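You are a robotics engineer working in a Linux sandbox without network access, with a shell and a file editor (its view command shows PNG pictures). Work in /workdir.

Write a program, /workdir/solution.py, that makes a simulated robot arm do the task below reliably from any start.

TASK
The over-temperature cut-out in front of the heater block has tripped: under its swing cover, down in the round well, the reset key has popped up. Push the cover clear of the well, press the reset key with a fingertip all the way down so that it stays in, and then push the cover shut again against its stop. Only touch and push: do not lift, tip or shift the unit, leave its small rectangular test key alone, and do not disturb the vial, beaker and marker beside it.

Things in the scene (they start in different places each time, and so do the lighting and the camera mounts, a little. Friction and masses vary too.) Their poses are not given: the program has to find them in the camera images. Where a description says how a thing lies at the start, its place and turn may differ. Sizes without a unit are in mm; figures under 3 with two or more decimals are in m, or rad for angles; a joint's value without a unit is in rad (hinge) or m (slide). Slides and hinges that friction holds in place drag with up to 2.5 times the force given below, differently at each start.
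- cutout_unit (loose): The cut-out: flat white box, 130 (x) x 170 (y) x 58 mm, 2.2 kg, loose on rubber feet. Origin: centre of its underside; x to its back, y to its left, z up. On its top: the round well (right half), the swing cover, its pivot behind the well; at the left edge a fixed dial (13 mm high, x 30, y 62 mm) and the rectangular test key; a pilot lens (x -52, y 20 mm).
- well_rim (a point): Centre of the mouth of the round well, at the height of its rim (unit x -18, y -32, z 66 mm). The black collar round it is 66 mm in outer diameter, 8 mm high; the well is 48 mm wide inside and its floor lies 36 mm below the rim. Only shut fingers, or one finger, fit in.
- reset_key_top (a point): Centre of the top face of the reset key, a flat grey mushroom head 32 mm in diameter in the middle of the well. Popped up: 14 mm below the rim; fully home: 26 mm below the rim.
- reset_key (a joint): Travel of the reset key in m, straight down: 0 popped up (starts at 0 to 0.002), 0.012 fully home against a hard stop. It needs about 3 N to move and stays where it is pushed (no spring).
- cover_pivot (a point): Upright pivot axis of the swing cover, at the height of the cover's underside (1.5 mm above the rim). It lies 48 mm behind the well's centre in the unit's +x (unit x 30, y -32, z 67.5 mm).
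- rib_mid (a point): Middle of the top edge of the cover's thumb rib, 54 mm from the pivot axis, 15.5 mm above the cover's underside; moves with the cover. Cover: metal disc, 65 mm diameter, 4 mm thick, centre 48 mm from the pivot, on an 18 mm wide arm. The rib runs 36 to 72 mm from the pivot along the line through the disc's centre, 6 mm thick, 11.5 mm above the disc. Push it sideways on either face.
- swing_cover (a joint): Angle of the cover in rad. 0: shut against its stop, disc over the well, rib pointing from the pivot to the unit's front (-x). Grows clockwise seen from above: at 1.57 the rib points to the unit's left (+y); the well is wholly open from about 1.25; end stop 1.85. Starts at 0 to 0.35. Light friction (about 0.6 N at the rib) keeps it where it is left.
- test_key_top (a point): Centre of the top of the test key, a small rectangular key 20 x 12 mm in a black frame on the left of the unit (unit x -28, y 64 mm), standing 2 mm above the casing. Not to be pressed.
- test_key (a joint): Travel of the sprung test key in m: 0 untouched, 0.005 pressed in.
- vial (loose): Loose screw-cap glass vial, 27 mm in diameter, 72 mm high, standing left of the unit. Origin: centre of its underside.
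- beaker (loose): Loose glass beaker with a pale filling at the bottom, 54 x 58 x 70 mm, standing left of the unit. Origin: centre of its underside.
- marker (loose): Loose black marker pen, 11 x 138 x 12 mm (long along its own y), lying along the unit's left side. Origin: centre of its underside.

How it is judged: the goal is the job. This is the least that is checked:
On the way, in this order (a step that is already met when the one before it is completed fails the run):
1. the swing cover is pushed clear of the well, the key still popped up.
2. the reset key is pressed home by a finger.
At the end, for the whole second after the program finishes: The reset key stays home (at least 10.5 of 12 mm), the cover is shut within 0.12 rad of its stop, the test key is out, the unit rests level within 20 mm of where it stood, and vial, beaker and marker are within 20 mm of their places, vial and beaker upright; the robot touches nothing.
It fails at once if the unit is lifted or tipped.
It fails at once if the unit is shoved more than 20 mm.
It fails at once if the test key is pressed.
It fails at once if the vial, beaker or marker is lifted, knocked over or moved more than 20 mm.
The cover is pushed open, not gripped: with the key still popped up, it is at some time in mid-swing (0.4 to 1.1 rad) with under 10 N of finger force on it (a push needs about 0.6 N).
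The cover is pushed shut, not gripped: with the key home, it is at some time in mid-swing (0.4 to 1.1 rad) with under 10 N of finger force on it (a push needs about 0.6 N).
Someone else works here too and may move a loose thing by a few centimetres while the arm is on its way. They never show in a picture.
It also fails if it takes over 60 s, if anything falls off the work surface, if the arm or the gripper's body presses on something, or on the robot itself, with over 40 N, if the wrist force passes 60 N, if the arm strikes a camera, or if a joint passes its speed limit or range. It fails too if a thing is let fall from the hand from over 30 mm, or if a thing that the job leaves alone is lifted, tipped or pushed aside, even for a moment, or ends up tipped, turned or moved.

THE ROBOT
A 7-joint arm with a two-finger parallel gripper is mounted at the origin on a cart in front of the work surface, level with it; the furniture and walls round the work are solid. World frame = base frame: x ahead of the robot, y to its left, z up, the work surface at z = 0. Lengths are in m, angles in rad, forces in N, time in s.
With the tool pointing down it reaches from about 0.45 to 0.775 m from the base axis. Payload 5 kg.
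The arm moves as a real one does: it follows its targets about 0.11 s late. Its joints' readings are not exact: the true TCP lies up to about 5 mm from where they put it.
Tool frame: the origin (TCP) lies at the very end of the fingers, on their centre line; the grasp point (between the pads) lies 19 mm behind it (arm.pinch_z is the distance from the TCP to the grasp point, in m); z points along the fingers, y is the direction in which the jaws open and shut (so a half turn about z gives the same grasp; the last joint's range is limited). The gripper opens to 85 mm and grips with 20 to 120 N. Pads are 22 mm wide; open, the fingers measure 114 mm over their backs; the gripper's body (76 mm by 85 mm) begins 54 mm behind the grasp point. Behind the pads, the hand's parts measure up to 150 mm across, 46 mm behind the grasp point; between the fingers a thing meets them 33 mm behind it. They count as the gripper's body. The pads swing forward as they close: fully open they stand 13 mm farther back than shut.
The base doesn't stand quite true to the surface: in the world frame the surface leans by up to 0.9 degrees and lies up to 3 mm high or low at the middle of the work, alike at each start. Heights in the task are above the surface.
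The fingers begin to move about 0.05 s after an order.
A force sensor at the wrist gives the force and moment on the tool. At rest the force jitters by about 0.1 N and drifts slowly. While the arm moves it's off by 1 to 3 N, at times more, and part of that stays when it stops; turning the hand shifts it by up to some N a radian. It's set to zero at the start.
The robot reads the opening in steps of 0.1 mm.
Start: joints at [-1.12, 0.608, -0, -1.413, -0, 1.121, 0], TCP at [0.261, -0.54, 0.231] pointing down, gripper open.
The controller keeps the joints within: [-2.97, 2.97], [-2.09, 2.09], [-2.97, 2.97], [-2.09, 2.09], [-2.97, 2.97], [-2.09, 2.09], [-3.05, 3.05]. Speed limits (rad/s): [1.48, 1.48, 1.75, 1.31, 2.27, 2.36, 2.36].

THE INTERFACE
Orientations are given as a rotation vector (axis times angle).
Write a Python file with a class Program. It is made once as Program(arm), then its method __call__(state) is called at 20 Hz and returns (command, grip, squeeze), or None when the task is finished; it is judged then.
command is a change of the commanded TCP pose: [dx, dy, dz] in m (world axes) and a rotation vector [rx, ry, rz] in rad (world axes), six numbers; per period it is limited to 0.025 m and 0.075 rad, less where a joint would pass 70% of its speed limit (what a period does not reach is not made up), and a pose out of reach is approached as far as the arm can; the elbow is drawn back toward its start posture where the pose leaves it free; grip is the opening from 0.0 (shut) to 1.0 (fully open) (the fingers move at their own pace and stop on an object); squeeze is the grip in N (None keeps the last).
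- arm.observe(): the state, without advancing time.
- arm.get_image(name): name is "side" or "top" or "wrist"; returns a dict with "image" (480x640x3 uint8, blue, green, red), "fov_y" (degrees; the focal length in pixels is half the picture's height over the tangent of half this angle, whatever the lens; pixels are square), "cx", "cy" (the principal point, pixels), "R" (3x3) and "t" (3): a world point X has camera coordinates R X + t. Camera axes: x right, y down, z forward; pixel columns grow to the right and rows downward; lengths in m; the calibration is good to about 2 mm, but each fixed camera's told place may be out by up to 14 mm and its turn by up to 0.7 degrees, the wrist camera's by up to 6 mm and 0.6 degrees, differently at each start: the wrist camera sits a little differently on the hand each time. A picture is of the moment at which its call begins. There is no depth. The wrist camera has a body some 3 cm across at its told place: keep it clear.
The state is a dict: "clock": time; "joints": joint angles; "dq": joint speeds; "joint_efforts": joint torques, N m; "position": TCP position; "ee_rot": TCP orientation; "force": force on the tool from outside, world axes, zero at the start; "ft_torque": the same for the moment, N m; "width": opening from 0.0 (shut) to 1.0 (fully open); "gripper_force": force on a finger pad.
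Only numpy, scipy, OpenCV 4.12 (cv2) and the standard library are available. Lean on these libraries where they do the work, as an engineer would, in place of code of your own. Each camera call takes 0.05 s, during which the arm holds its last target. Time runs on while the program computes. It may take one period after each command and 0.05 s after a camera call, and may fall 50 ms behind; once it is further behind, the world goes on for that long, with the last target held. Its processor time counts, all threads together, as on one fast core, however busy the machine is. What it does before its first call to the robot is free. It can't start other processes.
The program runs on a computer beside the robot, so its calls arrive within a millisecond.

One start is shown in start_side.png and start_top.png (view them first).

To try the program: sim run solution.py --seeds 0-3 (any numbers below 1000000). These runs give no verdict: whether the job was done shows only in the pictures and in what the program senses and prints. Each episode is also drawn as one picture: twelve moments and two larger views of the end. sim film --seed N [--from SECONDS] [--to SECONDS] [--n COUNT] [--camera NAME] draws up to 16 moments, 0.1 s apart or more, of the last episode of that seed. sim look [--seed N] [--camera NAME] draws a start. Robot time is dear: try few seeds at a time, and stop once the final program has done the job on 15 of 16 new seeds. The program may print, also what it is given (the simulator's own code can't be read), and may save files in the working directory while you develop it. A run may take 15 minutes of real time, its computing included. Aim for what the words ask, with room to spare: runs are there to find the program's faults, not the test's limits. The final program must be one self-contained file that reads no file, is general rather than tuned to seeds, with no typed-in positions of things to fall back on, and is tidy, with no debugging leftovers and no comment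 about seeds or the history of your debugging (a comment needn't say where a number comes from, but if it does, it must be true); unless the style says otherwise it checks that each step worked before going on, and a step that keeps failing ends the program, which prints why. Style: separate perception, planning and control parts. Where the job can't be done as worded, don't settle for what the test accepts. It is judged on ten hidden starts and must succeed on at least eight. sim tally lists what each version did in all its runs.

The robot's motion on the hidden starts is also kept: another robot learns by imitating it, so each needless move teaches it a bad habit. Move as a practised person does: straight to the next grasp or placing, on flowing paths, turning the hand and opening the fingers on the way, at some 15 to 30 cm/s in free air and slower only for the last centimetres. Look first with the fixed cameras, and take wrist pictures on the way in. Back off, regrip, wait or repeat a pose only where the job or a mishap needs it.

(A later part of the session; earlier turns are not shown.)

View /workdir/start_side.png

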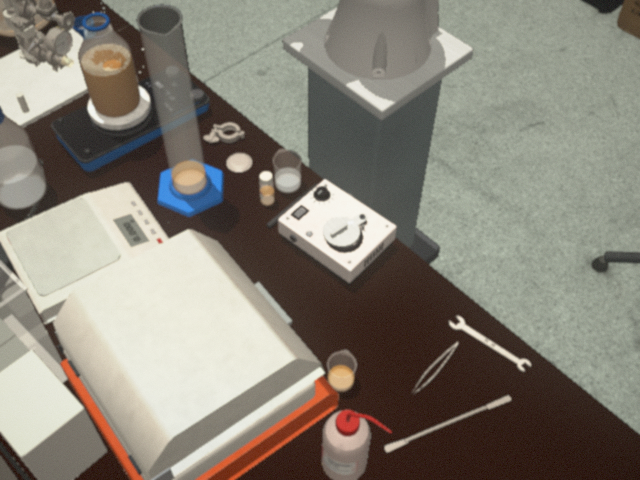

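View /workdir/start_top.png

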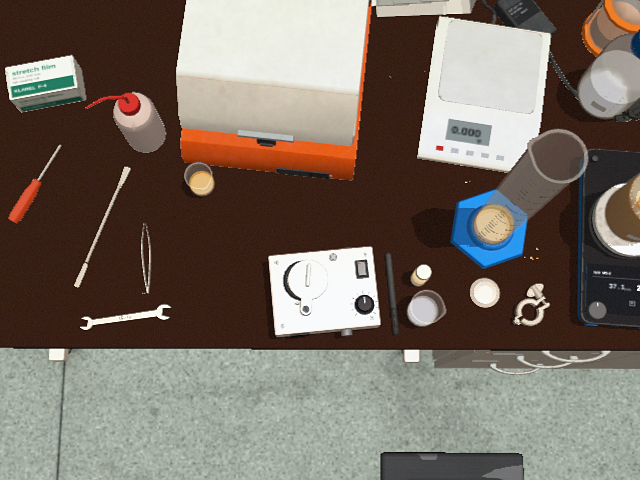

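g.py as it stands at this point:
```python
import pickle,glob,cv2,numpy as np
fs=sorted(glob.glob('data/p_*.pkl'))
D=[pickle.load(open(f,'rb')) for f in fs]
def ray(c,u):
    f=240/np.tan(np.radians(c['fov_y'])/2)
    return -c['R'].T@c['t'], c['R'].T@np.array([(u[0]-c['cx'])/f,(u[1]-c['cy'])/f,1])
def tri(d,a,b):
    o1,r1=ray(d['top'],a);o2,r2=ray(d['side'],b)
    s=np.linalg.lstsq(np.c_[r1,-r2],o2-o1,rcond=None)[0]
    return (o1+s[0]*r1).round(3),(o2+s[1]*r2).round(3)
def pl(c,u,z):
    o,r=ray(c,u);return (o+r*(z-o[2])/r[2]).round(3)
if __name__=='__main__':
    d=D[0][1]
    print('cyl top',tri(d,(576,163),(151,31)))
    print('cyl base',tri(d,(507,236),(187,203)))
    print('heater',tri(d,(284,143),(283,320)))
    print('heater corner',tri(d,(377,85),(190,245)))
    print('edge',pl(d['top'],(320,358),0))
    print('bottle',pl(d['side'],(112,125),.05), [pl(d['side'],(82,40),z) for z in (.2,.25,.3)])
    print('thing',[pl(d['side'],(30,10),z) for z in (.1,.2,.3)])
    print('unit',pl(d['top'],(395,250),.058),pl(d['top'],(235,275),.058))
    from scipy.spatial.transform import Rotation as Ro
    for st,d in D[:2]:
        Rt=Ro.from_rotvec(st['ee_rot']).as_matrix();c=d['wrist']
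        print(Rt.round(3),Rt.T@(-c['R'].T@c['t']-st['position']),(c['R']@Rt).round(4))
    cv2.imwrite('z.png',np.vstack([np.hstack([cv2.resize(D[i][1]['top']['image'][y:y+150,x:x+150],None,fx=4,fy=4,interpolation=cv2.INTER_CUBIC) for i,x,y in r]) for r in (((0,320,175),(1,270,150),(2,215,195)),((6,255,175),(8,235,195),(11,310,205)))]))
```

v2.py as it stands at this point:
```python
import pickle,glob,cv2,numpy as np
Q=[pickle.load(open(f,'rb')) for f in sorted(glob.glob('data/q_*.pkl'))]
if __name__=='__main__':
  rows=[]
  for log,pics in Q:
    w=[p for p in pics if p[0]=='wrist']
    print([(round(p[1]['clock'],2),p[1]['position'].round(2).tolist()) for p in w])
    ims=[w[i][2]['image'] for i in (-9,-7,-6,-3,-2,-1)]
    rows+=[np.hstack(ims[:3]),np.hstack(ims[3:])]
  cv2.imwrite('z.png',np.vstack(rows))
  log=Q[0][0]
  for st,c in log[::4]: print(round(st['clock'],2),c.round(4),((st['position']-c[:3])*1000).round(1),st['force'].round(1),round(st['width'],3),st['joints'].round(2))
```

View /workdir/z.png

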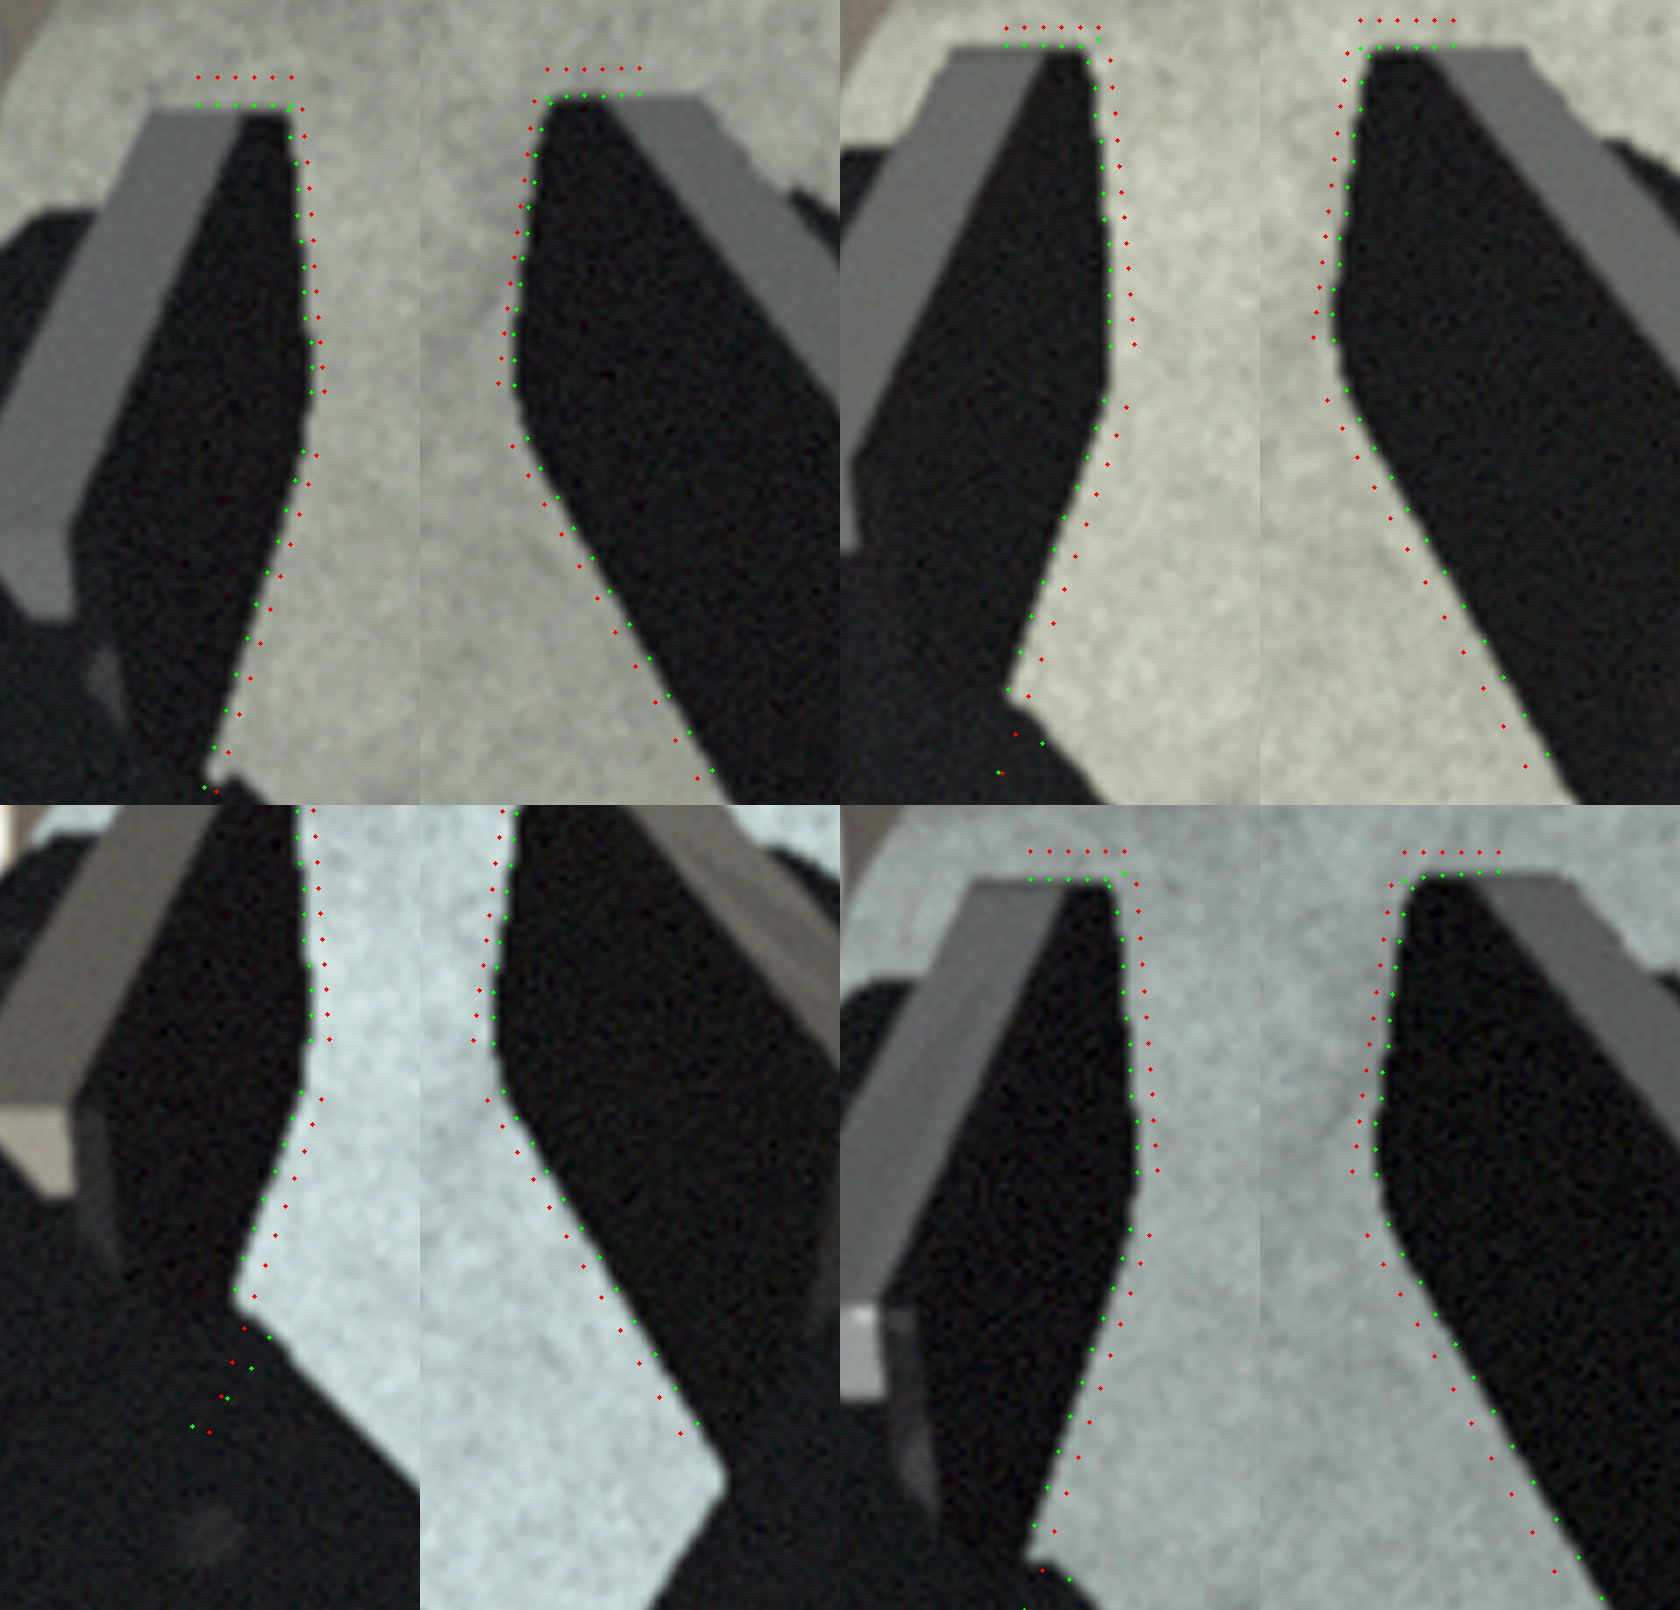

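```bash
cd /workdir; cat > solution.py <<'E'
"""Reset the over-temperature cut-out: push the cover open, press the key, push the cover shut.

Everything is done with the shut fingertips. The top camera finds the unit; the wrist
camera, calibrated against the fingers it sees, locates it exactly on the way in; the
wrist force tells when the key and the cover have reached their stops.
"""
import cv2
import numpy as np
from scipy.ndimage import convolve1d
from scipy.optimize import least_squares
from scipy.spatial.transform import Rotation

cv2.setNumThreads(1)

MM = 1e-3
PERIOD = 0.05
UP = np.array([0.0, 0.0, 1.0])

# The cut-out unit, in its own frame.
BOX = np.array([65, 85, 58]) * MM           # half length, half width, height
BOX_ROUNDING, FEET = 3 * MM, 3 * MM
DIAL, DIAL_RADIUS = np.array([30, 62, 59.5]) * MM, 16 * MM
TEST_KEY, TEST_FRAME = np.array([-28, 64, 59]) * MM, np.array([15, 11]) * MM
WELL, COLLAR_RADIUS = np.array([-18, -32, 66]) * MM, 33 * MM
KEY_UP, KEY_HOME = 52 * MM, 40 * MM
PIVOT = np.array([30, -32, 0]) * MM
SCREW_TOP, SCREW_RADIUS = 75 * MM, 5.5 * MM
DISC_OFFSET, DISC_RADIUS, DISC_TOP = 48 * MM, 32.5 * MM, 71.5 * MM
RIB_SPAN, RIB_HALF, RIB_TOP = (36 * MM, 72 * MM), 3 * MM, 83 * MM
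COVER_CLEAR, COVER_END = 1.3, 1.85


class Mishap(Exception):
    """A step did not work."""


class Pose:
    """A rigid transform."""

    def __init__(self, R, t):
        self.R, self.t = np.asarray(R, float), np.asarray(t, float)

    def __call__(self, points):
        return np.asarray(points, float) @ self.R.T + self.t

    def __matmul__(self, other):
        return Pose(self.R @ other.R, self(other.t))

    def inverse(self):
        return Pose(self.R.T, -self.R.T @ self.t)

    def nudged(self, step):
        """Shifted by step[:3] and turned by step[3:6], both in its own frame."""
        return self @ Pose(cv2.Rodrigues(np.array(step[3:6]))[0], step[:3])


def tool_pose(state):
    return Pose(Rotation.from_rotvec(state["ee_rot"]).as_matrix(), state["position"])


def level_pose(x, y, yaw):
    return Pose(Rotation.from_euler("z", yaw).as_matrix(), [x, y, 0.0])


def yaw_of(pose):
    return np.arctan2(pose.R[1, 0], pose.R[0, 0])


def at_height(point, z):
    return np.array([point[0], point[1], z])


def rib_axes(angle):
    """Directions along the rib and of opening, for one cover angle or many."""
    c, s = np.cos(angle), np.sin(angle)
    return np.stack([-c, s, 0 * c], -1), np.stack([s, c, 0 * c], -1)


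# ------------------------------------------------------------------------------ perception

class Picture:
    """A camera picture. `view` maps world to camera; `tip` is the fingertips' pixel, if seen."""

    def __init__(self, shot):
        self.colour = shot["image"]
        blue, green, red = cv2.split(self.colour)
        self.white = cv2.min(cv2.min(blue, green), red).astype(np.float32)
        self.focal = self.colour.shape[0] / 2 / np.tan(np.radians(shot["fov_y"]) / 2)
        self.centre = np.array([shot["cx"], shot["cy"]])
        self.view = Pose(shot["R"], shot["t"])
        self.tip = None

    def pixels(self, points):
        return self.focal * points[..., :2] / np.maximum(points[..., 2:], MM) + self.centre

    def shows(self, uv):
        """Which pixels are inside the picture and not behind the shut gripper."""
        height, width = self.white.shape
        u, v = uv[..., 0], uv[..., 1]
        seen = (u > 4) & (u < width - 5) & (v > 4) & (v < height - 5)
        if self.tip is not None:
            outline = np.interp(abs(u - self.tip[0]), [44, 60, 105, 400], [-6, 48, 48, 200])
            seen &= v - self.tip[1] < outline
        return seen

    def plane(self, centre, half, z, cell):
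        """Pixels of a level square grid round `centre`; rows run along y, columns along x."""
        steps = cell * np.arange(-round(half / cell), round(half / cell) + 1)
        x, y = np.meshgrid(centre[0] + steps, centre[1] + steps)
        grid = np.stack([x, y, np.full_like(x, z)], -1)
        return grid, self.pixels(self.view(grid))


def sample(image, uv):
    uv = uv.astype(np.float32)
    return cv2.remap(image, uv[..., 0], uv[..., 1], cv2.INTER_LINEAR,
                     borderMode=cv2.BORDER_REPLICATE)


def line(start, end, count):
    """Edge samples, rows of (point, tangent). Seen by the camera, the dark side is on the right."""
    run = np.subtract(end, start)
    return np.hstack([np.linspace(start, end, count), np.tile(run / np.linalg.norm(run), (count, 1))])


def circle(centre, radius, count):
    """Edge samples of a level circle that is dark inside."""
    outward, tangent = rib_axes(np.linspace(0, 2 * np.pi, count, endpoint=False))
    return np.hstack([centre + radius * outward, tangent])


def edge_profiles(picture, pose, edges, offsets):
    """Pixels, dark-to-bright normals and the brightness across each projected edge sample."""
    uv = picture.pixels(pose(edges[..., :3]))
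    along = picture.pixels(pose(edges[..., :3] + 0.1 * MM * edges[..., 3:])) - uv
    along /= np.linalg.norm(along, axis=-1, keepdims=True)
    normal = along[:, ::-1] * [1, -1]
    across = uv[:, None] + offsets[:, None] * normal[:, None]
    profile = sum(sample(picture.white, across + k * along[:, None]) for k in (-1, 0, 1)) / 3
    return uv, normal, profile


def find_edges(picture, pose, edges, reach):
    """The strongest dark-to-bright step within `reach` pixels of each sample."""
    offsets = np.arange(-reach - 1.5, reach + 1.6, 0.5)
    uv, normal, profile = edge_profiles(picture, pose, edges, offsets)
    profile = np.sqrt(profile)
    step = profile[:, 4:] - profile[:, :-4]
    rows, best = np.arange(len(uv)), step[:, 1:-1].argmax(1) + 1
    before, peak, after = (step[rows, best + k] for k in (-1, 0, 1))
    fraction = np.clip(0.5 * (before - after) / np.minimum(before - 2 * peak + after, -1e-6), -1, 1)
    found = uv + (offsets[2:-2][best] + 0.5 * fraction)[:, None] * normal
    shown = picture.shows(uv) & picture.shows(found)
    return found, normal, shown, peak > 0.8


def fit_edges(picture, pose, edges, reaches, spread):
    """Fit `pose` (model to camera) to the picture.

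    `spread` bounds, loosely, the six pose changes and the pixels by which bright areas bleed
    into dark ones. Returns the pose, the number of samples that agree and the number in view.
    """
    x = np.zeros(7)
    for reach in reaches:
        found, normal, shown, strong = find_edges(picture, pose.nudged(x), edges, reach)
        use = shown & strong
        points, found, normal = edges[use, :3], found[use], normal[use]
        scale = max(0.5, reach / 4)

        def residuals(x):
            miss = ((picture.pixels(pose.nudged(x)(points)) - found) * normal).sum(1) - x[6]
            return np.r_[miss / np.sqrt(np.hypot(1, miss / scale)), x / spread]

        fit = least_squares(residuals, x, x_scale=spread, method="lm", ftol=1e-3, xtol=1e-3)
        x = fit.x
    return pose.nudged(x), int((abs(fit.fun[:-7]) < 0.8).sum()), int(shown.sum())


def calibrate_wrist(picture, state):
    """The true tool-to-camera transform, from the outline of the wide open pads."""
    half_gap, half_width, tip = 42.5, 10.0, -13.0
    edges = []
    for side in (-1, 1):
        y = side * half_gap
        for a, b, count in (((half_width, y + side * 6.5, 0), (half_width, y + side * 1.5, 0), 8),
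                            ((7, y, 0), (-7, y, 0), 12),
                            ((-half_width, y, -4), (-half_width, y, -18), 10)):
            ends = np.array([a, b][::-side]) * MM
            edges.append(line(*ends, count))
    edges = np.vstack(edges)
    pads = Pose(np.eye(3), [0, 0, tip * MM])
    pose = picture.view @ tool_pose(state) @ pads
    spread = np.array([0.01, 0.01, 0.01, 0.005, 0.005, 0.01, 0.05])
    pose, agree, _ = fit_edges(picture, pose, edges, (24, 10, 4, 2), spread)
    if agree < 0.7 * len(edges):
        raise Mishap("the wrist camera cannot make out the finger pads")
    return pose @ pads.inverse()


def unit_template(yaw, cell):
    """Weights that reward a white box top on a dark bench with its dark dial and test key."""
    steps = cell * np.arange(-round(0.12 / cell), round(0.12 / cell) + 1)
    p = np.stack(np.meshgrid(steps, steps), -1) @ level_pose(0, 0, yaw).R[:2, :2]
    outside = (abs(p) - BOX[:2]).max(-1)
    weights = np.select([outside < -0.012, outside < 0, outside < 0.012], [0.15, 1.0, -1.0])
    weights[np.linalg.norm(p - WELL[:2], axis=-1) < COLLAR_RADIUS] = 0
    weights[(abs(p - TEST_KEY[:2]) < TEST_FRAME).all(-1)] = -0.5
    weights[np.linalg.norm(p - DIAL[:2], axis=-1) < DIAL_RADIUS] = -2.5
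    return (weights / abs(weights).sum()).astype(np.float32)


def search_unit(picture, centre, reach, yaws):
    """Rough pose of the unit within `reach` of `centre`."""
    cell = 4 * MM
    grid, uv = picture.plane(centre, reach + 0.12, BOX[2], cell)
    white = np.clip((sample(cv2.blur(picture.white, (3, 3)), uv) - 85) / 30, -1, 1)
    white = (white * picture.shows(uv)).astype(np.float32)
    best = []
    for yaw in yaws:
        template = unit_template(yaw, cell)
        _, score, _, (col, row) = cv2.minMaxLoc(cv2.matchTemplate(white, template, cv2.TM_CCORR))
        middle = len(template) // 2
        best.append((score, *grid[row + middle, col + middle, :2], yaw))
    return level_pose(*max(best)[1:])


def under_cover(points, eye, angles, margin=0.0):
    """Whether the cover's disc hides each point from `eye`, for each of the angles."""
    crossing = points + (eye - points) * (DISC_TOP - points[:, 2:]) / (eye[2] - points[:, 2:])
    centres = PIVOT + DISC_OFFSET * rib_axes(np.asarray(angles))[0]
    return np.linalg.norm((crossing - centres[:, None])[..., :2], axis=-1) < DISC_RADIUS + margin


def unit_edges(eye, cover):
    """The unit's high-contrast edges as seen from `eye`; `cover` is None if not yet known."""
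    edges = [circle(DIAL, DIAL_RADIUS, 28), circle(at_height(PIVOT, SCREW_TOP), SCREW_RADIUS, 14)]
    for out in np.array([[1.0, 0, 0], [0, 1, 0], [-1, 0, 0], [0, -1, 0]]):
        along = np.cross(UP, out)
        half, length = abs(out) @ BOX, abs(along) @ BOX - 8 * MM
        # The outline against the bench is the top edge, or the bottom one if this side shows.
        z = BOX[2] - BOX_ROUNDING if eye @ out < half else FEET + BOX_ROUNDING
        axis = out * (half - BOX_ROUNDING) + UP * z
        grazing = np.cross(along, eye - axis)
        middle = axis + BOX_ROUNDING * grazing / np.linalg.norm(grazing)
        edges.append(line(middle - length * along, middle + length * along, 26))
        middle = TEST_KEY + out * (abs(out[:2]) @ TEST_FRAME)
        length = abs(along[:2]) @ TEST_FRAME - 3 * MM
        edges.append(line(middle + length * along, middle - length * along, 6))
    if cover is not None:
        collar = circle(WELL, COLLAR_RADIUS, 40)
        facing = ((collar[:, :2] - WELL[:2]) * (eye[:2] - collar[:, :2])).sum(1) > 0
        collar[:, 2] = np.where(facing, BOX[2], WELL[2] - 2 * MM)
        edges.append(collar[~under_cover(collar[:, :3], eye, [cover], 5 * MM)[0]])
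    return np.vstack(edges)


def refine_unit(picture, guess, slack, cover=None):
    """Exact pose of the unit from a guess good to `slack`, or None if the picture disagrees."""
    top = Pose(np.eye(3), BOX[2] * UP)
    pose = picture.view @ guess @ top
    edges = unit_edges((picture.view @ guess).inverse().t, cover)
    edges[:, :3] -= top.t
    reach = max(3, round(slack * picture.focal / pose.t[2]))
    spread = np.array([slack, slack, slack / 2, 0.005, 0.005, 10 * slack, 1.0])
    pose, agree, shown = fit_edges(picture, pose, edges, (reach, max(3, reach // 3), 2), spread)
    if agree < max(45, 0.6 * shown):
        return None
    return picture.view.inverse() @ pose @ top.inverse()


def cover_angle(picture, unit):
    """The cover's angle, from how much of the black collar it hides and from its own outline."""
    pose = picture.view @ unit
    eye = pose.inverse().t
    angles = np.arange(0, COVER_END + 0.01, 0.015)

    ring = np.vstack([circle(WELL, r * MM, 60)[:, :3] for r in (28.5, 30, 31.5)])
    uv = picture.pixels(pose(ring))
    dark = np.clip((80 - sample(picture.white, uv[None])[0]) / 25, -1, 1) * picture.shows(uv)
    collar_score = ~under_cover(ring, eye, angles) @ dark

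    along, across = rib_axes(angles)
    rim = circle(at_height(PIVOT, DISC_TOP), DISC_RADIUS, 48)
    outline = np.repeat(rim[None], len(angles), 0)
    outline[..., :3] += DISC_OFFSET * along[:, None]
    uv, _, profile = edge_profiles(picture, pose, outline.reshape(-1, 6), np.array([-1.5, 0, 1.5]))
    contrast = np.minimum(np.ptp(np.log(profile + 10), axis=1) / 0.12, 1) - 0.4
    outline_score = (contrast * picture.shows(uv)).reshape(len(angles), -1).sum(1)
    return angles[np.argmax(collar_score + outline_score)]


def find_cylinder(picture, centre):
    """Where the tall measuring cylinder stands, known by its blue foot; None if there is none."""
    cell = 3 * MM
    grid, uv = picture.plane(centre, 0.4, 0.01, cell)
    hsv = cv2.cvtColor(sample(picture.colour, uv), cv2.COLOR_BGR2HSV)
    blue = cv2.inRange(hsv, (95, 130, 70), (115, 255, 255)) * picture.shows(uv)
    blobs = cv2.findContours(blue, cv2.RETR_EXTERNAL, cv2.CHAIN_APPROX_SIMPLE)[0]
    for blob in sorted(blobs, key=cv2.contourArea, reverse=True):
        (col, row), radius = cv2.minEnclosingCircle(blob)
        if 0.05 < radius * cell < 0.085 and cv2.contourArea(cv2.convexHull(blob)) > 1.8 * radius ** 2:
            return grid[round(row), round(col)]
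    return None


class Perception:
    """What is known of the scene, and the looks that keep it current."""

    WORKSPACE = np.array([0.6, 0.35]), 0.32     # centre and half size of the area searched

    def __init__(self, arm):
        self.arm = arm
        self.mount = self.unit = self.cylinder = self.cover = None
        self.confirmed = False

    def calibrate(self):
        state = self.arm.observe()
        self.mount = calibrate_wrist(Picture(self.arm.get_image("wrist")), state)

    def survey(self):
        """Find the unit and the tall cylinder with the top camera."""
        picture = Picture(self.arm.get_image("top"))
        rough = search_unit(picture, *self.WORKSPACE, np.radians(np.arange(0, 360, 8)))
        seen = refine_unit(picture, rough, 0.01)
        if seen is None:
            raise Mishap("the top camera does not show the cut-out unit")
        self.unit = level_pose(*seen.t[:2], yaw_of(seen))
        self.cylinder = find_cylinder(picture, self.WORKSPACE[0])

    def wrist_picture(self):
        state = self.arm.observe()
        picture = Picture(self.arm.get_image("wrist"))
        picture.view = self.mount @ tool_pose(state).inverse()
        picture.tip = picture.pixels(self.mount([11 * MM, 0, 0]))
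        return picture

    def locate(self):
        """Look for the unit with the wrist camera, allowing that it has been moved."""
        picture = self.wrist_picture()
        yaws = yaw_of(self.unit) + np.radians(np.arange(-25, 26, 5))
        seen = refine_unit(picture, search_unit(picture, self.unit.t, 0.08, yaws), 0.01)
        self.confirmed = seen is not None
        if self.confirmed:
            self.unit, self.cover = seen, cover_angle(picture, seen)

    def track(self, cover):
        """Refresh the unit's pose and the cover's angle, which is expected near `cover`."""
        picture = self.wrist_picture()
        seen = refine_unit(picture, self.unit, 3 * MM, cover)
        if seen is None:
            raise Mishap("the unit is not where it was last seen")
        self.unit, self.cover = seen, cover_angle(picture, seen)
E
cat > t1.py <<'E'
import solution as S,time
from solution import *
from g import D
from v2 import Q
class Arm:
    def observe(s):return s.st
    def get_image(s,n):return s.d[n]
for st,d in D:
    a=Arm();a.st=st;a.d=d;p=Perception(a);t=time.process_time();p.calibrate();t1=time.process_time();p.survey();t2=time.process_time()
    e=(Picture(d['wrist']).view@tool_pose(st)).inverse()@p.mount
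    print((e.t*1e3).round(1),np.degrees(Rotation.from_matrix(e.R).as_rotvec()).round(2),p.unit.t.round(3),round(np.degrees(yaw_of(p.unit))),p.cylinder,round(t1-t,3),round(t2-t1,3))
for log,pics in Q:
    a=Arm();a.st=pics[0][1];a.d={n:s for n,_,s in pics[:3]};p=Perception(a);p.calibrate();p.survey();print(p.unit.t, Picture(pics[0][2]).pixels(p.mount([.010,0,0])))
    for n,st,sh in [x for x in pics if x[0]=='wrist'][-9:]:
        a.st=st;a.d={n:sh};t=time.process_time();p.locate()
        print(st['position'].round(2),p.confirmed,(p.unit(WELL)*1e3).round(1),Rotation.from_matrix(p.unit.R).as_euler('ZYX',degrees=True).round(2),p.cover,round(time.process_time()-t,3))
# lag
log=Q[0][0];T=np.array([s['clock'] for s,c in log]);C=np.array([c[:3] for s,c in log]);P=np.array([s['position'] for s,c in log])
from scipy.signal import lfilter
tt=np.arange(0,T[-1]+.1,.001)
for ramp in (.05,.001):
  Tk=np.c_[T,T+ramp-1e-6].ravel();Ck=np.stack([np.vstack([P[0],C[:-1]]),C],1).reshape(-1,3)
  u=np.array([np.interp(tt,Tk,Ck[:,k]-P[0,k]) for k in range(3)])
  def f(x):
    y=u
    for tau in x[1:]: a=np.exp(-.001/abs(tau));y=lfilter([1-a],[1,-a],y)
    return (np.array([np.interp(T-x[0],tt,y[k]) for k in range(3)]).T-(P-P[0])).ravel()*1e3
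  for x0 in ([.03,.05],[.02,.03,.04]):
    r=least_squares(f,x0);print(ramp,r.x,r.fun.std(),abs(r.fun).max())
E
python3 t1.py
```

```text
[-3.   2.4 -3.6] [ 0.09 -0.04 -0.47] [0.553 0.252 0.   ] 22 [0.579 0.059 0.01 ] 0.047 0.114
[-1.9 -3.4 -2.7] [ 0.05 -0.03 -0.24] [0.547 0.328 0.   ] 6 [0.561 0.08  0.01 ] 0.02 0.097
[-4.1  1.5 -1.5] [-0.06 -0.05  0.41] [0.503 0.419 0.   ] -154 [0.585 0.062 0.01 ] 0.02 0.1
[ 0.8  0.8 -4.3] [ 0.07 -0.04 -0.  ] [0.514 0.331 0.   ] -149 [0.576 0.047 0.01 ] 0.021 0.098
[4.5 2.  0.9] [-0.04 -0.03  0.2 ] [0.498 0.429 0.   ] 172 [0.567 0.059 0.01 ] 0.023 0.108
[1.3 0.7 3. ] [ 0.08 -0.04 -0.26] [0.497 0.317 0.   ] 37 [0.558 0.068 0.01 ] 0.02 0.113
[ 0.4  2.4 -6.1] [ 0.05 -0.04 -0.23] [0.524 0.343 0.   ] 14 [0.576 0.056 0.01 ] 0.022 0.108
[ 0.3 -1.1 -3.5] [ 0.04 -0.05 -0.44] [0.489 0.475 0.   ] -166 [0.579 0.059 0.01 ] 0.022 0.115
[-1.1 -1.4 -3.3] [-0.07 -0.03  0.42] [0.51  0.368 0.   ] 36 [0.573 0.05  0.01 ] 0.023 0.186
[ 0.2  3.  -3.2] [ 0.01 -0.04 -0.02] [0.516 0.319 0.   ] 9 [0.588 0.065 0.01 ] 0.05 0.154
[-3.2 -3.2  0.9] [ 0.08 -0.03 -0.25] [0.542 0.253 0.   ] 12 [0.57  0.065 0.01 ] 0.042 0.143
[-4.5  2.3 -0.3] [-0.05 -0.04  0.32] [0.492 0.263 0.   ] 12 [0.558 0.062 0.01 ] 0.029 0.13
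[0.54699452 0.32810384 0.        ] [332.33784249 299.34313411]
[0.4  0.15 0.32] True [549.5 280.1  57.6] [ 5.81 -0.11  0.  ] 0.03 0.088
[0.42 0.24 0.32] True [543.8 281.1  65.7] [ 5.78 -0.17 -0.01] 0.03 0.084
[0.45 0.3  0.3 ] True [543.7 281.6  64.7] [ 5.77 -0.25 -0.12] 0.03 0.087
[0.48 0.33 0.27] True [545.4 281.8  61.4] [ 6.09 -0.3  -0.08] 0.03 0.082
[0.51 0.33 0.24] True [543.9 281.7  64.8] [ 6.23 -0.2  -0.19] 0.045 0.087
[0.53 0.33 0.21] True [543.3 282.   65.3] [ 6.03 -0.22 -0.24] 0.045 0.094
[0.54 0.33 0.2 ] True [543.3 281.7  65.5] [ 5.93 -0.24 -0.26] 0.045 0.125
[0.54 0.33 0.16] True [543.  281.7  65.7] [ 5.95 -0.27 -0.26] 0.045 0.123
[0.54 0.33 0.13] True [542.8 281.7  65.9] [ 5.94 -0.31 -0.27] 0.045 0.147
[0.50258393 0.41888771 0.        ] [344.33971379 302.84267688]
[0.39 0.22 0.33] True [497.8 459.1  63.8] [-154.08    0.26   -0.  ] 0.345 0.153
[0.39 0.32 0.32] True [493.3 459.4  69.2] [-1.5353e+02  2.4000e-01 -8.0000e-02] 0.32999999999999996 0.159
[0.41 0.38 0.31] True [493.9 459.7  66.5] [-1.5366e+02  3.8000e-01 -5.0000e-02] 0.315 0.147
[0.44 0.42 0.28] True [494.3 458.8  65.3] [-1.5379e+02  3.7000e-01 -2.0000e-02] 0.315 0.144
[0.47 0.42 0.24] True [493.2 458.7  65.9] [-153.59    0.31   -0.17] 0.345 0.147
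[0.49 0.42 0.21] True [492.9 458.2  65.8] [-153.58    0.24   -0.3 ] 0.315 0.142
[0.5  0.42 0.2 ] True [492.9 457.8  66.1] [-153.63    0.25   -0.31] 0.32999999999999996 0.146
[0.5  0.42 0.16] True [492.7 457.4  66.3] [-153.6     0.27   -0.37] 0.345 0.151
[0.5  0.42 0.12] True [492.4 457.   66.8] [-153.6     0.37   -0.32] 0.32999999999999996 0.147
0.05 [0.04872035 0.05533856] 0.14997537393519322 0.5753156662740011
0.05 [0.02615931 0.0391369  0.03913439] 0.11960967754524073 0.568264195497048
0.001 [0.07556431 0.05486009] 0.15057831150638148 0.5884158240352377
0.001 [0.05338785 0.03782539 0.03782202] 0.1406626447968736 0.6522677132024812
```

```bash
cd /workdir; python3 - <<'E'
s=open('solution.py').read()
s=s.replace('''def search_unit(picture, centre, reach, yaws):
    """Rough pose of the unit within `reach` of `centre`."""
    cell = 4 * MM
    grid, uv = picture.plane(centre, reach + 0.12, BOX[2], cell)
''','''def search_unit(picture, templates, centre, reach):
    """Rough pose of the unit within `reach` of `centre`; `templates` are keyed by yaw."""
    grid, uv = picture.plane(centre, reach + TEMPLATE_HALF, BOX[2], TEMPLATE_CELL)
''').replace('''    for yaw in yaws:
        template = unit_template(yaw, cell)
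''','''    for yaw, template in templates.items():
''').replace('def unit_template(yaw, cell):','def unit_template(yaw):').replace('''    steps = cell * np.arange(-round(0.12 / cell), round(0.12 / cell) + 1)
    p =''','''    steps = grid_steps(TEMPLATE_HALF, TEMPLATE_CELL)
    p =''').replace('''        steps = cell * np.arange(-round(half / cell), round(half / cell) + 1)
''','''        steps = grid_steps(half, cell)
''').replace('''class Picture:''','''TEMPLATE_HALF, TEMPLATE_CELL = 0.12, 4 * MM


def grid_steps(half, cell):
    return cell * np.arange(-round(half / cell), round(half / cell) + 1)


class Picture:''').replace('''        self.confirmed = False
''','''        self.confirmed = False
        self.templates = {yaw: unit_template(yaw) for yaw in np.radians(np.arange(0, 360, 6))}
''').replace("search_unit(picture, *self.WORKSPACE, np.radians(np.arange(0, 360, 8)))","search_unit(picture, self.templates, *self.WORKSPACE)")
s=s[:s.index('    def locate(self):')]+'''    def locate(self):
        """Look for the unit with the wrist camera, allowing that someone has moved it."""
        picture = self.wrist_picture()
        near = {yaw: template for yaw, template in self.templates.items()
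                if np.cos(yaw - yaw_of(self.unit)) > np.cos(0.55)}
        seen = refine_unit(picture, search_unit(picture, near, self.unit.t, 0.08), 0.01)
        self.confirmed = seen is not None
        if self.confirmed:
            self.unit = seen
        return picture

    def inspect(self):
        """Find the unit and its cover afresh."""
        picture = self.locate()
        if not self.confirmed:
            raise Mishap("the wrist camera does not show the cut-out unit")
        self.cover = cover_angle(picture, self.unit)

    def track(self, cover):
        """From close by, refresh the unit's pose and the cover's angle, expected near `cover`."""
        picture = self.wrist_picture()
        seen = refine_unit(picture, self.unit, 3 * MM, cover)
        if seen is None:
            raise Mishap("the unit is not where it was last seen")
        self.unit, self.cover = seen, cover_angle(picture, seen)


# -------------------------------------------------------------------------------- planning
# A hand pose is six numbers: x, y, z, heading, and a lean from upright as a level rotation vector.

HEADING = np.radians(150)       # keeps the wrist camera away from the heater and the cylinder
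AISLE_X, AISLE_Z = 0.385, 0.31  # free air along the bench's front edge
WRIST_HEIGHT, WRIST_ROOM, MAX_LEAN = 0.3, 0.18, 0.14
FINGERTIP = np.array([[sx * x, sy * y, 0] for x, y in ((11, 7.5), (7, 12))
                      for sx in (-1, 1) for sy in (-1, 1)]) * MM
PUSH_RADIUS, PUSH_HEIGHT, RIB_GAP = 55 * MM, DISC_TOP + 4 * MM, 7 * MM
HOP_HEIGHT, LOOK_HEIGHT = RIB_TOP + 12 * MM, 0.15
OPEN_ANGLE = 1.48
CRUISE, NEAR, PUSH, TOUCH, CREEP = 0.29, 0.15, 0.09, 0.03, 0.012     # speeds, m/s


def hand_rotation(hand):
    return Rotation.from_rotvec([*hand[4:], 0]) * Rotation.from_euler("xz", [np.pi, hand[3]])


class Trajectory:
    """Hand poses joined at the given speeds, with corners and speed changes rounded off."""

    def __init__(self, hands, speeds, rounding=0.3):
        hands, tick = np.asarray(hands), 0.01
        legs = np.linalg.norm(np.diff(hands[:, :3], axis=0), axis=1)
        turns = np.linalg.norm(np.diff(hands[:, 3:], axis=0), axis=1)
        knots = rounding / 2 + np.r_[0, np.cumsum(np.maximum(legs / speeds, turns / 1.3))]
        self.duration = knots[-1] + rounding / 2
        times = np.arange(0, self.duration + tick, tick)
        window = np.hanning(2 * round(rounding / tick / 2) + 1)
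        sharp = np.column_stack([np.interp(times, knots, column) for column in hands.T])
        self.times, self.hands = times, convolve1d(sharp, window / window.sum(), axis=0, mode="nearest")

    def __call__(self, time):
        return np.array([np.interp(time, self.times, column) for column in self.hands.T])


class Planner:
    """The moves of the job for one pose of the unit."""

    def __init__(self, unit, cylinder):
        self.unit = unit
        self.attitude = np.r_[HEADING, self.lean_from(cylinder)]
        self.fingertip = hand_rotation(self.hand(WELL)).apply(FINGERTIP) @ unit.R
        self.push_height = PUSH_HEIGHT - self.fingertip[:, 2].min() / 2

    def lean_from(self, cylinder):
        """The lean that keeps the arm's wrist clear of the tall cylinder."""
        if cylinder is None:
            return np.zeros(2)
        away = at_height(self.unit(WELL) - cylinder, 0)
        distance = np.linalg.norm(away)
        lean = np.clip((WRIST_ROOM + 0.02 - distance) / WRIST_HEIGHT, 0, MAX_LEAN)
        return lean * np.cross(UP, away / distance)[:2]

    def hand(self, point):
        return np.r_[self.unit(point), self.attitude]

    def beside_rib(self, angle, side, gap=0.0, height=None):
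        """Hand pose `gap` from the rib: side -1 is the face that opens, +1 the one that shuts."""
        along, across = rib_axes(angle)
        offset = RIB_HALF + (self.fingertip @ across).max() + gap
        point = PIVOT + PUSH_RADIUS * along + side * offset * across
        return self.hand(at_height(point, height or self.push_height))

    def in_well(self, height):
        """Hand pose on the well's axis, or just off it so that leaning fingers are centred."""
        slant = self.unit.R.T @ np.cross([*self.attitude[1:], 0], UP)
        return self.hand(at_height(WELL - slant * (WELL[2] - KEY_HOME) / 2, height))

    def landing(self):
        return self.beside_rib(0.0, -1, RIB_GAP)

    def approach(self, start):
        """One curve down to the rib; from afar it follows the aisle past the tall glassware."""
        goal = self.landing()
        guides = [start[:3], goal[:3] + 0.12 * UP, goal[:3] + 0.04 * UP, goal[:3]]
        far = np.linalg.norm((goal - start)[:2]) > 0.3
        if far:
            guides[1:1] = [[AISLE_X - 0.02, start[1] + 0.3, AISLE_Z],
                           [AISLE_X, goal[1] - 0.2, AISLE_Z], [AISLE_X + 0.02, goal[1], AISLE_Z - 0.02]]
        else:
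            guides[1][2] = start[2]
        knots = np.r_[0, 0, 0, np.linspace(0, 1, len(guides) - 2), 1, 1, 1]
        points = BSpline(knots, np.array(guides), 3)(np.linspace(0, 1, 200))
        run = np.r_[0, np.cumsum(np.linalg.norm(np.diff(points, axis=0), axis=1))]
        turned = np.minimum(run / run[-1] / 0.87, 1)[:, None]
        hands = np.hstack([points, start[3:] + turned * (goal - start)[3:]])
        speeds = np.minimum(np.sqrt(0.06 ** 2 + 1.2 * run), 0.06 + 1.3 * (run[-1] - run))
        return Trajectory(hands, np.minimum(speeds, CRUISE)[1:])

    def open_cover(self, start):
        arc = [self.beside_rib(angle, -1) for angle in np.linspace(0, OPEN_ANGLE, 25)]
        return Trajectory([start, *arc], PUSH)

    def press_key(self, start):
        stops = [(max(self.push_height, self.unit.inverse()(start[:3])[2] - 0.02), NEAR * 0.8),
                 (KEY_UP + 5 * MM, 0.07), (KEY_HOME + 3 * MM, TOUCH), (KEY_HOME - 6 * MM, CREEP)]
        return Trajectory([start, *(self.in_well(z) for z, _ in stops)], [v for _, v in stops])

    def shut_cover(self, start, cover):
        """Up out of the well, over the rib, down behind it and round to a little past the stop."""
        height = self.unit.inverse()(start[:3])[2]
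        hop = [self.in_well(RIB_TOP)] if height < RIB_TOP else []
        hop += [self.beside_rib(cover, -1, 0, HOP_HEIGHT)] if height < RIB_TOP else []
        hop += [self.beside_rib(cover, 1, RIB_GAP + 2 * MM, HOP_HEIGHT)]
        angles = np.linspace(cover, -0.15, 60)
        arc = [self.beside_rib(cover, 1, RIB_GAP + 2 * MM)] + [self.beside_rib(a, 1) for a in angles]
        speeds = np.r_[[NEAR] * len(hop), PUSH, np.interp(angles, [0.07, 0.4], [CREEP, PUSH])]
        return Trajectory([start, *hop, *arc], speeds)

    def withdraw(self, start, back_off=0.0):
        """Straight up to where the camera sees the unit, easing off the shut rib if asked."""
        eased = start + np.r_[self.unit.R @ [0, back_off, back_off / 2], 0, 0, 0]
        clear = eased.copy()
        clear[2] = max(clear[2], self.unit.t[2] + LOOK_HEIGHT)
        return Trajectory([start, eased, clear], [PUSH, NEAR * 1.3])


# --------------------------------------------------------------------------------- control

class Controller:
    """Turns hand poses into commands, and keeps the commanded pose and the latest state."""

    LAG = 0.13      # from issuing a target to the arm passing it
    SQUEEZE = 20.0

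    def __init__(self, arm):
        self.arm = arm
        self.state = arm.observe()
        tool = tool_pose(self.state)
        self.hand = np.r_[tool.t, yaw_of(tool), 0, 0]
        self.history = deque([np.r_[self.state["clock"], tool.t]], maxlen=8)

    def command(self, target):
        step = target - self.hand
        step /= max(1, np.linalg.norm(step[:3]) / 0.022, np.linalg.norm(step[3:]) / 0.074)
        turn = hand_rotation(self.hand + step) * hand_rotation(self.hand).inv()
        self.hand = self.hand + step
        self.history.append(np.r_[self.arm.observe()["clock"], self.hand[:3]])
        return np.r_[step[:3], turn.as_rotvec()], 0.0, self.SQUEEZE

    def resync(self):
        """Allow for any part of past commands that the arm's speed limits have cut."""
        past = np.array(self.history)
        due = [np.interp(self.state["clock"] - self.LAG, past[:, 0], c) for c in past[:, 1:].T]
        error = self.state["position"] - due
        tolerance = MM + 0.08 * np.linalg.norm(past[-1, 1:] - past[0, 1:])
        cut = error - np.clip(error, -tolerance, tolerance)
        self.hand[:3] += cut
        for entry in self.history:
            entry[1:] += cut

    def follow(self, trajectory):
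        """The trajectory's pose for each coming period; time lost to pictures is made up gently."""
        began, time = self.arm.observe()["clock"], PERIOD
        while time < trajectory.duration - PERIOD:
            time = min(self.arm.observe()["clock"] - began + 2 * PERIOD, time + 1.3 * PERIOD)
            yield trajectory(time)


class Program:
    """The job, step by step, each step checked and tried again if it fails."""

    ATTEMPTS = 3
    LOOK_DISTANCES = (0.3, 0.19, 0.11, 0.05)    # from the landing, for pictures on the way in
    BUMP, KEY_STOP, COVER_STOP = 9.0, 13.0, 4.0  # forces, N

    def __init__(self, arm):
        self.scene = Perception(arm)
        self.control = Controller(arm)
        self.steps = self.job()

    def __call__(self, state):
        self.control.state = state
        return next(self.steps, None)

    def plan(self):
        return Planner(self.scene.unit, self.scene.cylinder)

    def fingertip(self):
        """The TCP in the unit's frame."""
        return self.scene.unit.inverse()(self.control.state["position"])

    def force(self):
        """The force on the tool, in the unit's axes."""
        return self.scene.unit.R.T @ self.control.state["force"]

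    def guard(self, rest, doing):
        if np.linalg.norm(self.force() - rest) > self.BUMP:
            raise Mishap(f"the fingers met something while {doing}")

    def job(self):
        try:
            self.scene.calibrate()
            self.scene.survey()
        except Mishap as mishap:
            print(f"Stopped: {mishap}.")
            return
        key_home = False
        for attempt in range(self.ATTEMPTS):
            try:
                if attempt:
                    self.scene.inspect()
                if not key_home:
                    if not attempt or self.scene.cover < COVER_CLEAR:
                        yield from self.approach()
                        yield from self.open_cover()
                    yield from self.press_key()
                    key_home = True
                yield from self.shut_cover()
                print("Done: the key is home and the cover is shut.")
                return
            except Mishap as mishap:
                print(f"Attempt {attempt + 1} failed: {mishap}.")
                yield from self.withdraw()
        print("Stopped: the job failed on every attempt.")

    def approach(self):
        """Fly to the rib, steering toward the unit as the wrist pictures place it."""
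        control, plan = self.control, self.plan()
        planned = goal = plan.landing()
        shift, looks, rest = np.zeros(6), list(self.LOOK_DISTANCES), self.force()
        for hand in control.follow(plan.approach(control.hand)):
            distance = np.linalg.norm((hand - planned)[:3])
            control.resync()
            if looks and distance < looks[0]:
                looks, rest = [d for d in looks if d < distance], self.force()
                self.scene.locate()
                goal = self.plan().landing()
            if not looks:
                self.guard(rest, "coming down beside the rib")
                if not self.scene.confirmed:
                    raise Mishap("the wrist camera lost the unit on the way in")
                if np.linalg.norm((goal - planned - shift)[:3]) > 0.3 * distance + 2 * MM:
                    raise Mishap("the unit was moved at the last moment")
            pull = 0.3 * (goal - planned - shift)
            shift += pull / max(1, np.linalg.norm(pull[:3]) / (5 * MM))
            yield control.command(hand + shift)

    def open_cover(self):
        control, rest = self.control, self.force()
        for hand in control.follow(self.plan().open_cover(control.hand)):
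            self.guard(rest, "pushing the cover open")
            yield control.command(hand)
        self.scene.track(OPEN_ANGLE)
        if self.scene.cover < COVER_CLEAR:
            raise Mishap(f"the cover opened only to {self.scene.cover:.2f} rad")

    def press_key(self):
        control, rest = self.control, self.force()
        for hand in control.follow(self.plan().press_key(control.hand)):
            height = self.fingertip()[2]
            if height > KEY_UP + 4 * MM:
                self.guard(rest, "entering the well")
            elif (self.force() - rest)[2] > self.KEY_STOP:
                if height > KEY_HOME + 3.5 * MM:
                    raise Mishap(f"the key stopped {(height - KEY_HOME) / MM:.0f} mm short of home")
                return
            yield control.command(hand)
        raise Mishap("the key's stop was not felt")

    def shut_cover(self):
        control, plan = self.control, self.plan()
        shut = self.scene.unit.inverse()(plan.beside_rib(0.0, 1)[:3])
        rest, behind_rib, seated = None, False, False
        for hand in control.follow(plan.shut_cover(control.hand, self.scene.cover)):
            tip = self.fingertip()
            if rest is None and tip[2] > WELL[2]:
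                rest = self.force()
            behind_rib |= tip[2] > RIB_TOP
            if behind_rib and tip[2] < RIB_TOP and np.linalg.norm(tip - shut) < 9 * MM:
                seated = (self.force() - rest)[1] > self.COVER_STOP
                if seated:
                    break
            elif rest is not None:
                self.guard(rest, "pushing the cover shut")
            yield control.command(hand)
        if not seated:
            raise Mishap("the cover's stop was not felt")
        yield from self.withdraw(back_off=4 * MM)
        self.scene.inspect()
        if self.scene.cover > 0.08:
            raise Mishap(f"the cover is still {self.scene.cover:.2f} rad open")

    def withdraw(self, back_off=0.0):
        for hand in self.control.follow(self.plan().withdraw(self.control.hand, back_off)):
            yield self.control.command(hand)
'''
s=s.replace('import cv2\n','from collections import deque\n\nimport cv2\n',1).replace('from scipy.ndimage','from scipy.interpolate import BSpline\nfrom scipy.ndimage')
open('solution.py','w').write(s)
E
cat > dbg_tail.py <<'E'


import pickle as _pk, time as _tm
_Base=Program
class _Arm:
    def __init__(s,arm): s.a=arm; s.pics=[]
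    def observe(s): return s.a.observe()
    def get_image(s,n):
        st=s.a.observe(); d=s.a.get_image(n); s.pics.append((n,st,d)); return d
class Program(_Base):
    def __init__(s,arm):
        s.w=_Arm(arm); s.log=[]; super().__init__(s.w)
    def __call__(s,st):
        n=len(s.w.pics); r=super().__call__(st)
        g=s.steps; nm=''
        while g is not None and hasattr(g,'gi_code'): nm=g.gi_code.co_name; g=g.gi_yieldfrom
        u=s.scene.unit
        s.log.append(dict(st=st,hand=s.control.hand.copy(),step=nm,R=u.R,t=u.t,cover=s.scene.cover,ok=s.scene.confirmed,pic=len(s.w.pics)>n,cmd=None if r is None else r[0],cyl=s.scene.cylinder))
        if r is None:
            for c in ('side','top'): s.w.get_image(c)
            _pk.dump((s.log,s.w.pics),open('data/r_%.0f_%.0f.pkl'%tuple(s.log[0]['t'][:2]*1e4),'wb'))
            print('file r_%.0f_%.0f'%tuple(s.log[0]['t'][:2]*1e4))
        return r
E
cat > t2.py <<'E'
from solution import *
for x,y,yaw in ((.553,.252,22),(.49,.475,194),(.55,.22,0),(.56,.45,180),(.48,.25,45)):
    p=Planner(level_pose(x,y,np.radians(yaw)),np.array([.578,.06,0]))
    T=p.approach(np.r_[.261,-.54,.231,-1.12,0,0]);H=T.hands
    d=np.linalg.norm(H[:,:2]-[.578,.06],axis=1)
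    w=H[:,:3]+np.array([hand_rotation(h).apply([0,0,-.3]) for h in H]);dw=np.linalg.norm(w[:,:2]-[.578,.06],axis=1)
    print(T.duration,p.attitude,d[H[:,2]>.2].min(),dw[w[:,2]<.5].min(),np.linalg.norm(w-[0,0,.36],axis=1).min(),H[np.argmin(abs(H[:,1]-.06))].round(3))
E
python3 t2.py; cat solution.py dbg_tail.py > dbg.py; sim run dbg.py --seeds 2
```

```text
4.415934519772165 [ 2.61799388 -0.13621708 -0.02600411] 0.1437844708912211 0.1758001964518911 0.45104545292356985 [ 0.394  0.06   0.301  1.585 -0.099 -0.019]
5.49009612041393 [ 2.61799388 -0.         -0.        ] 0.20309646267455184 0.48112316338130506 0.44160387935780626 [0.374 0.061 0.307 0.92  0.    0.   ]
4.294857489633902 [ 2.61799388 -0.13175046 -0.04734782] 0.13100340660851711 0.15855020645524467 0.4486895011461789 [ 0.398  0.06   0.297  1.706 -0.1   -0.036]
5.558335493809313 [ 2.61799388 -0.          0.        ] 0.20207579310440943 0.4458923068928101 0.4427959603408521 [0.375 0.06  0.307 0.889 0.    0.   ]
4.331958666934989 [ 2.61799388 -0.06377829 -0.03633426] 0.1656011724848289 0.17640123924730455 0.45026978139320983 [ 0.393  0.061  0.301  1.652 -0.047 -0.027]
seed 2: ran (15.3 s)
  peaks (forces smoothed over 0.04 s; joint_speed as a share of its limit): {'wrist_N': 29.22, 'joint_speed': 0.58}
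  printed:
    Attempt 1 failed: the fingers met something while entering the well.
    Done: the key is home and the cover is shut.
    file r_5026_4189
seed 2 drawn, picture: /workdir/pics/film_15_2.png
1 run
```

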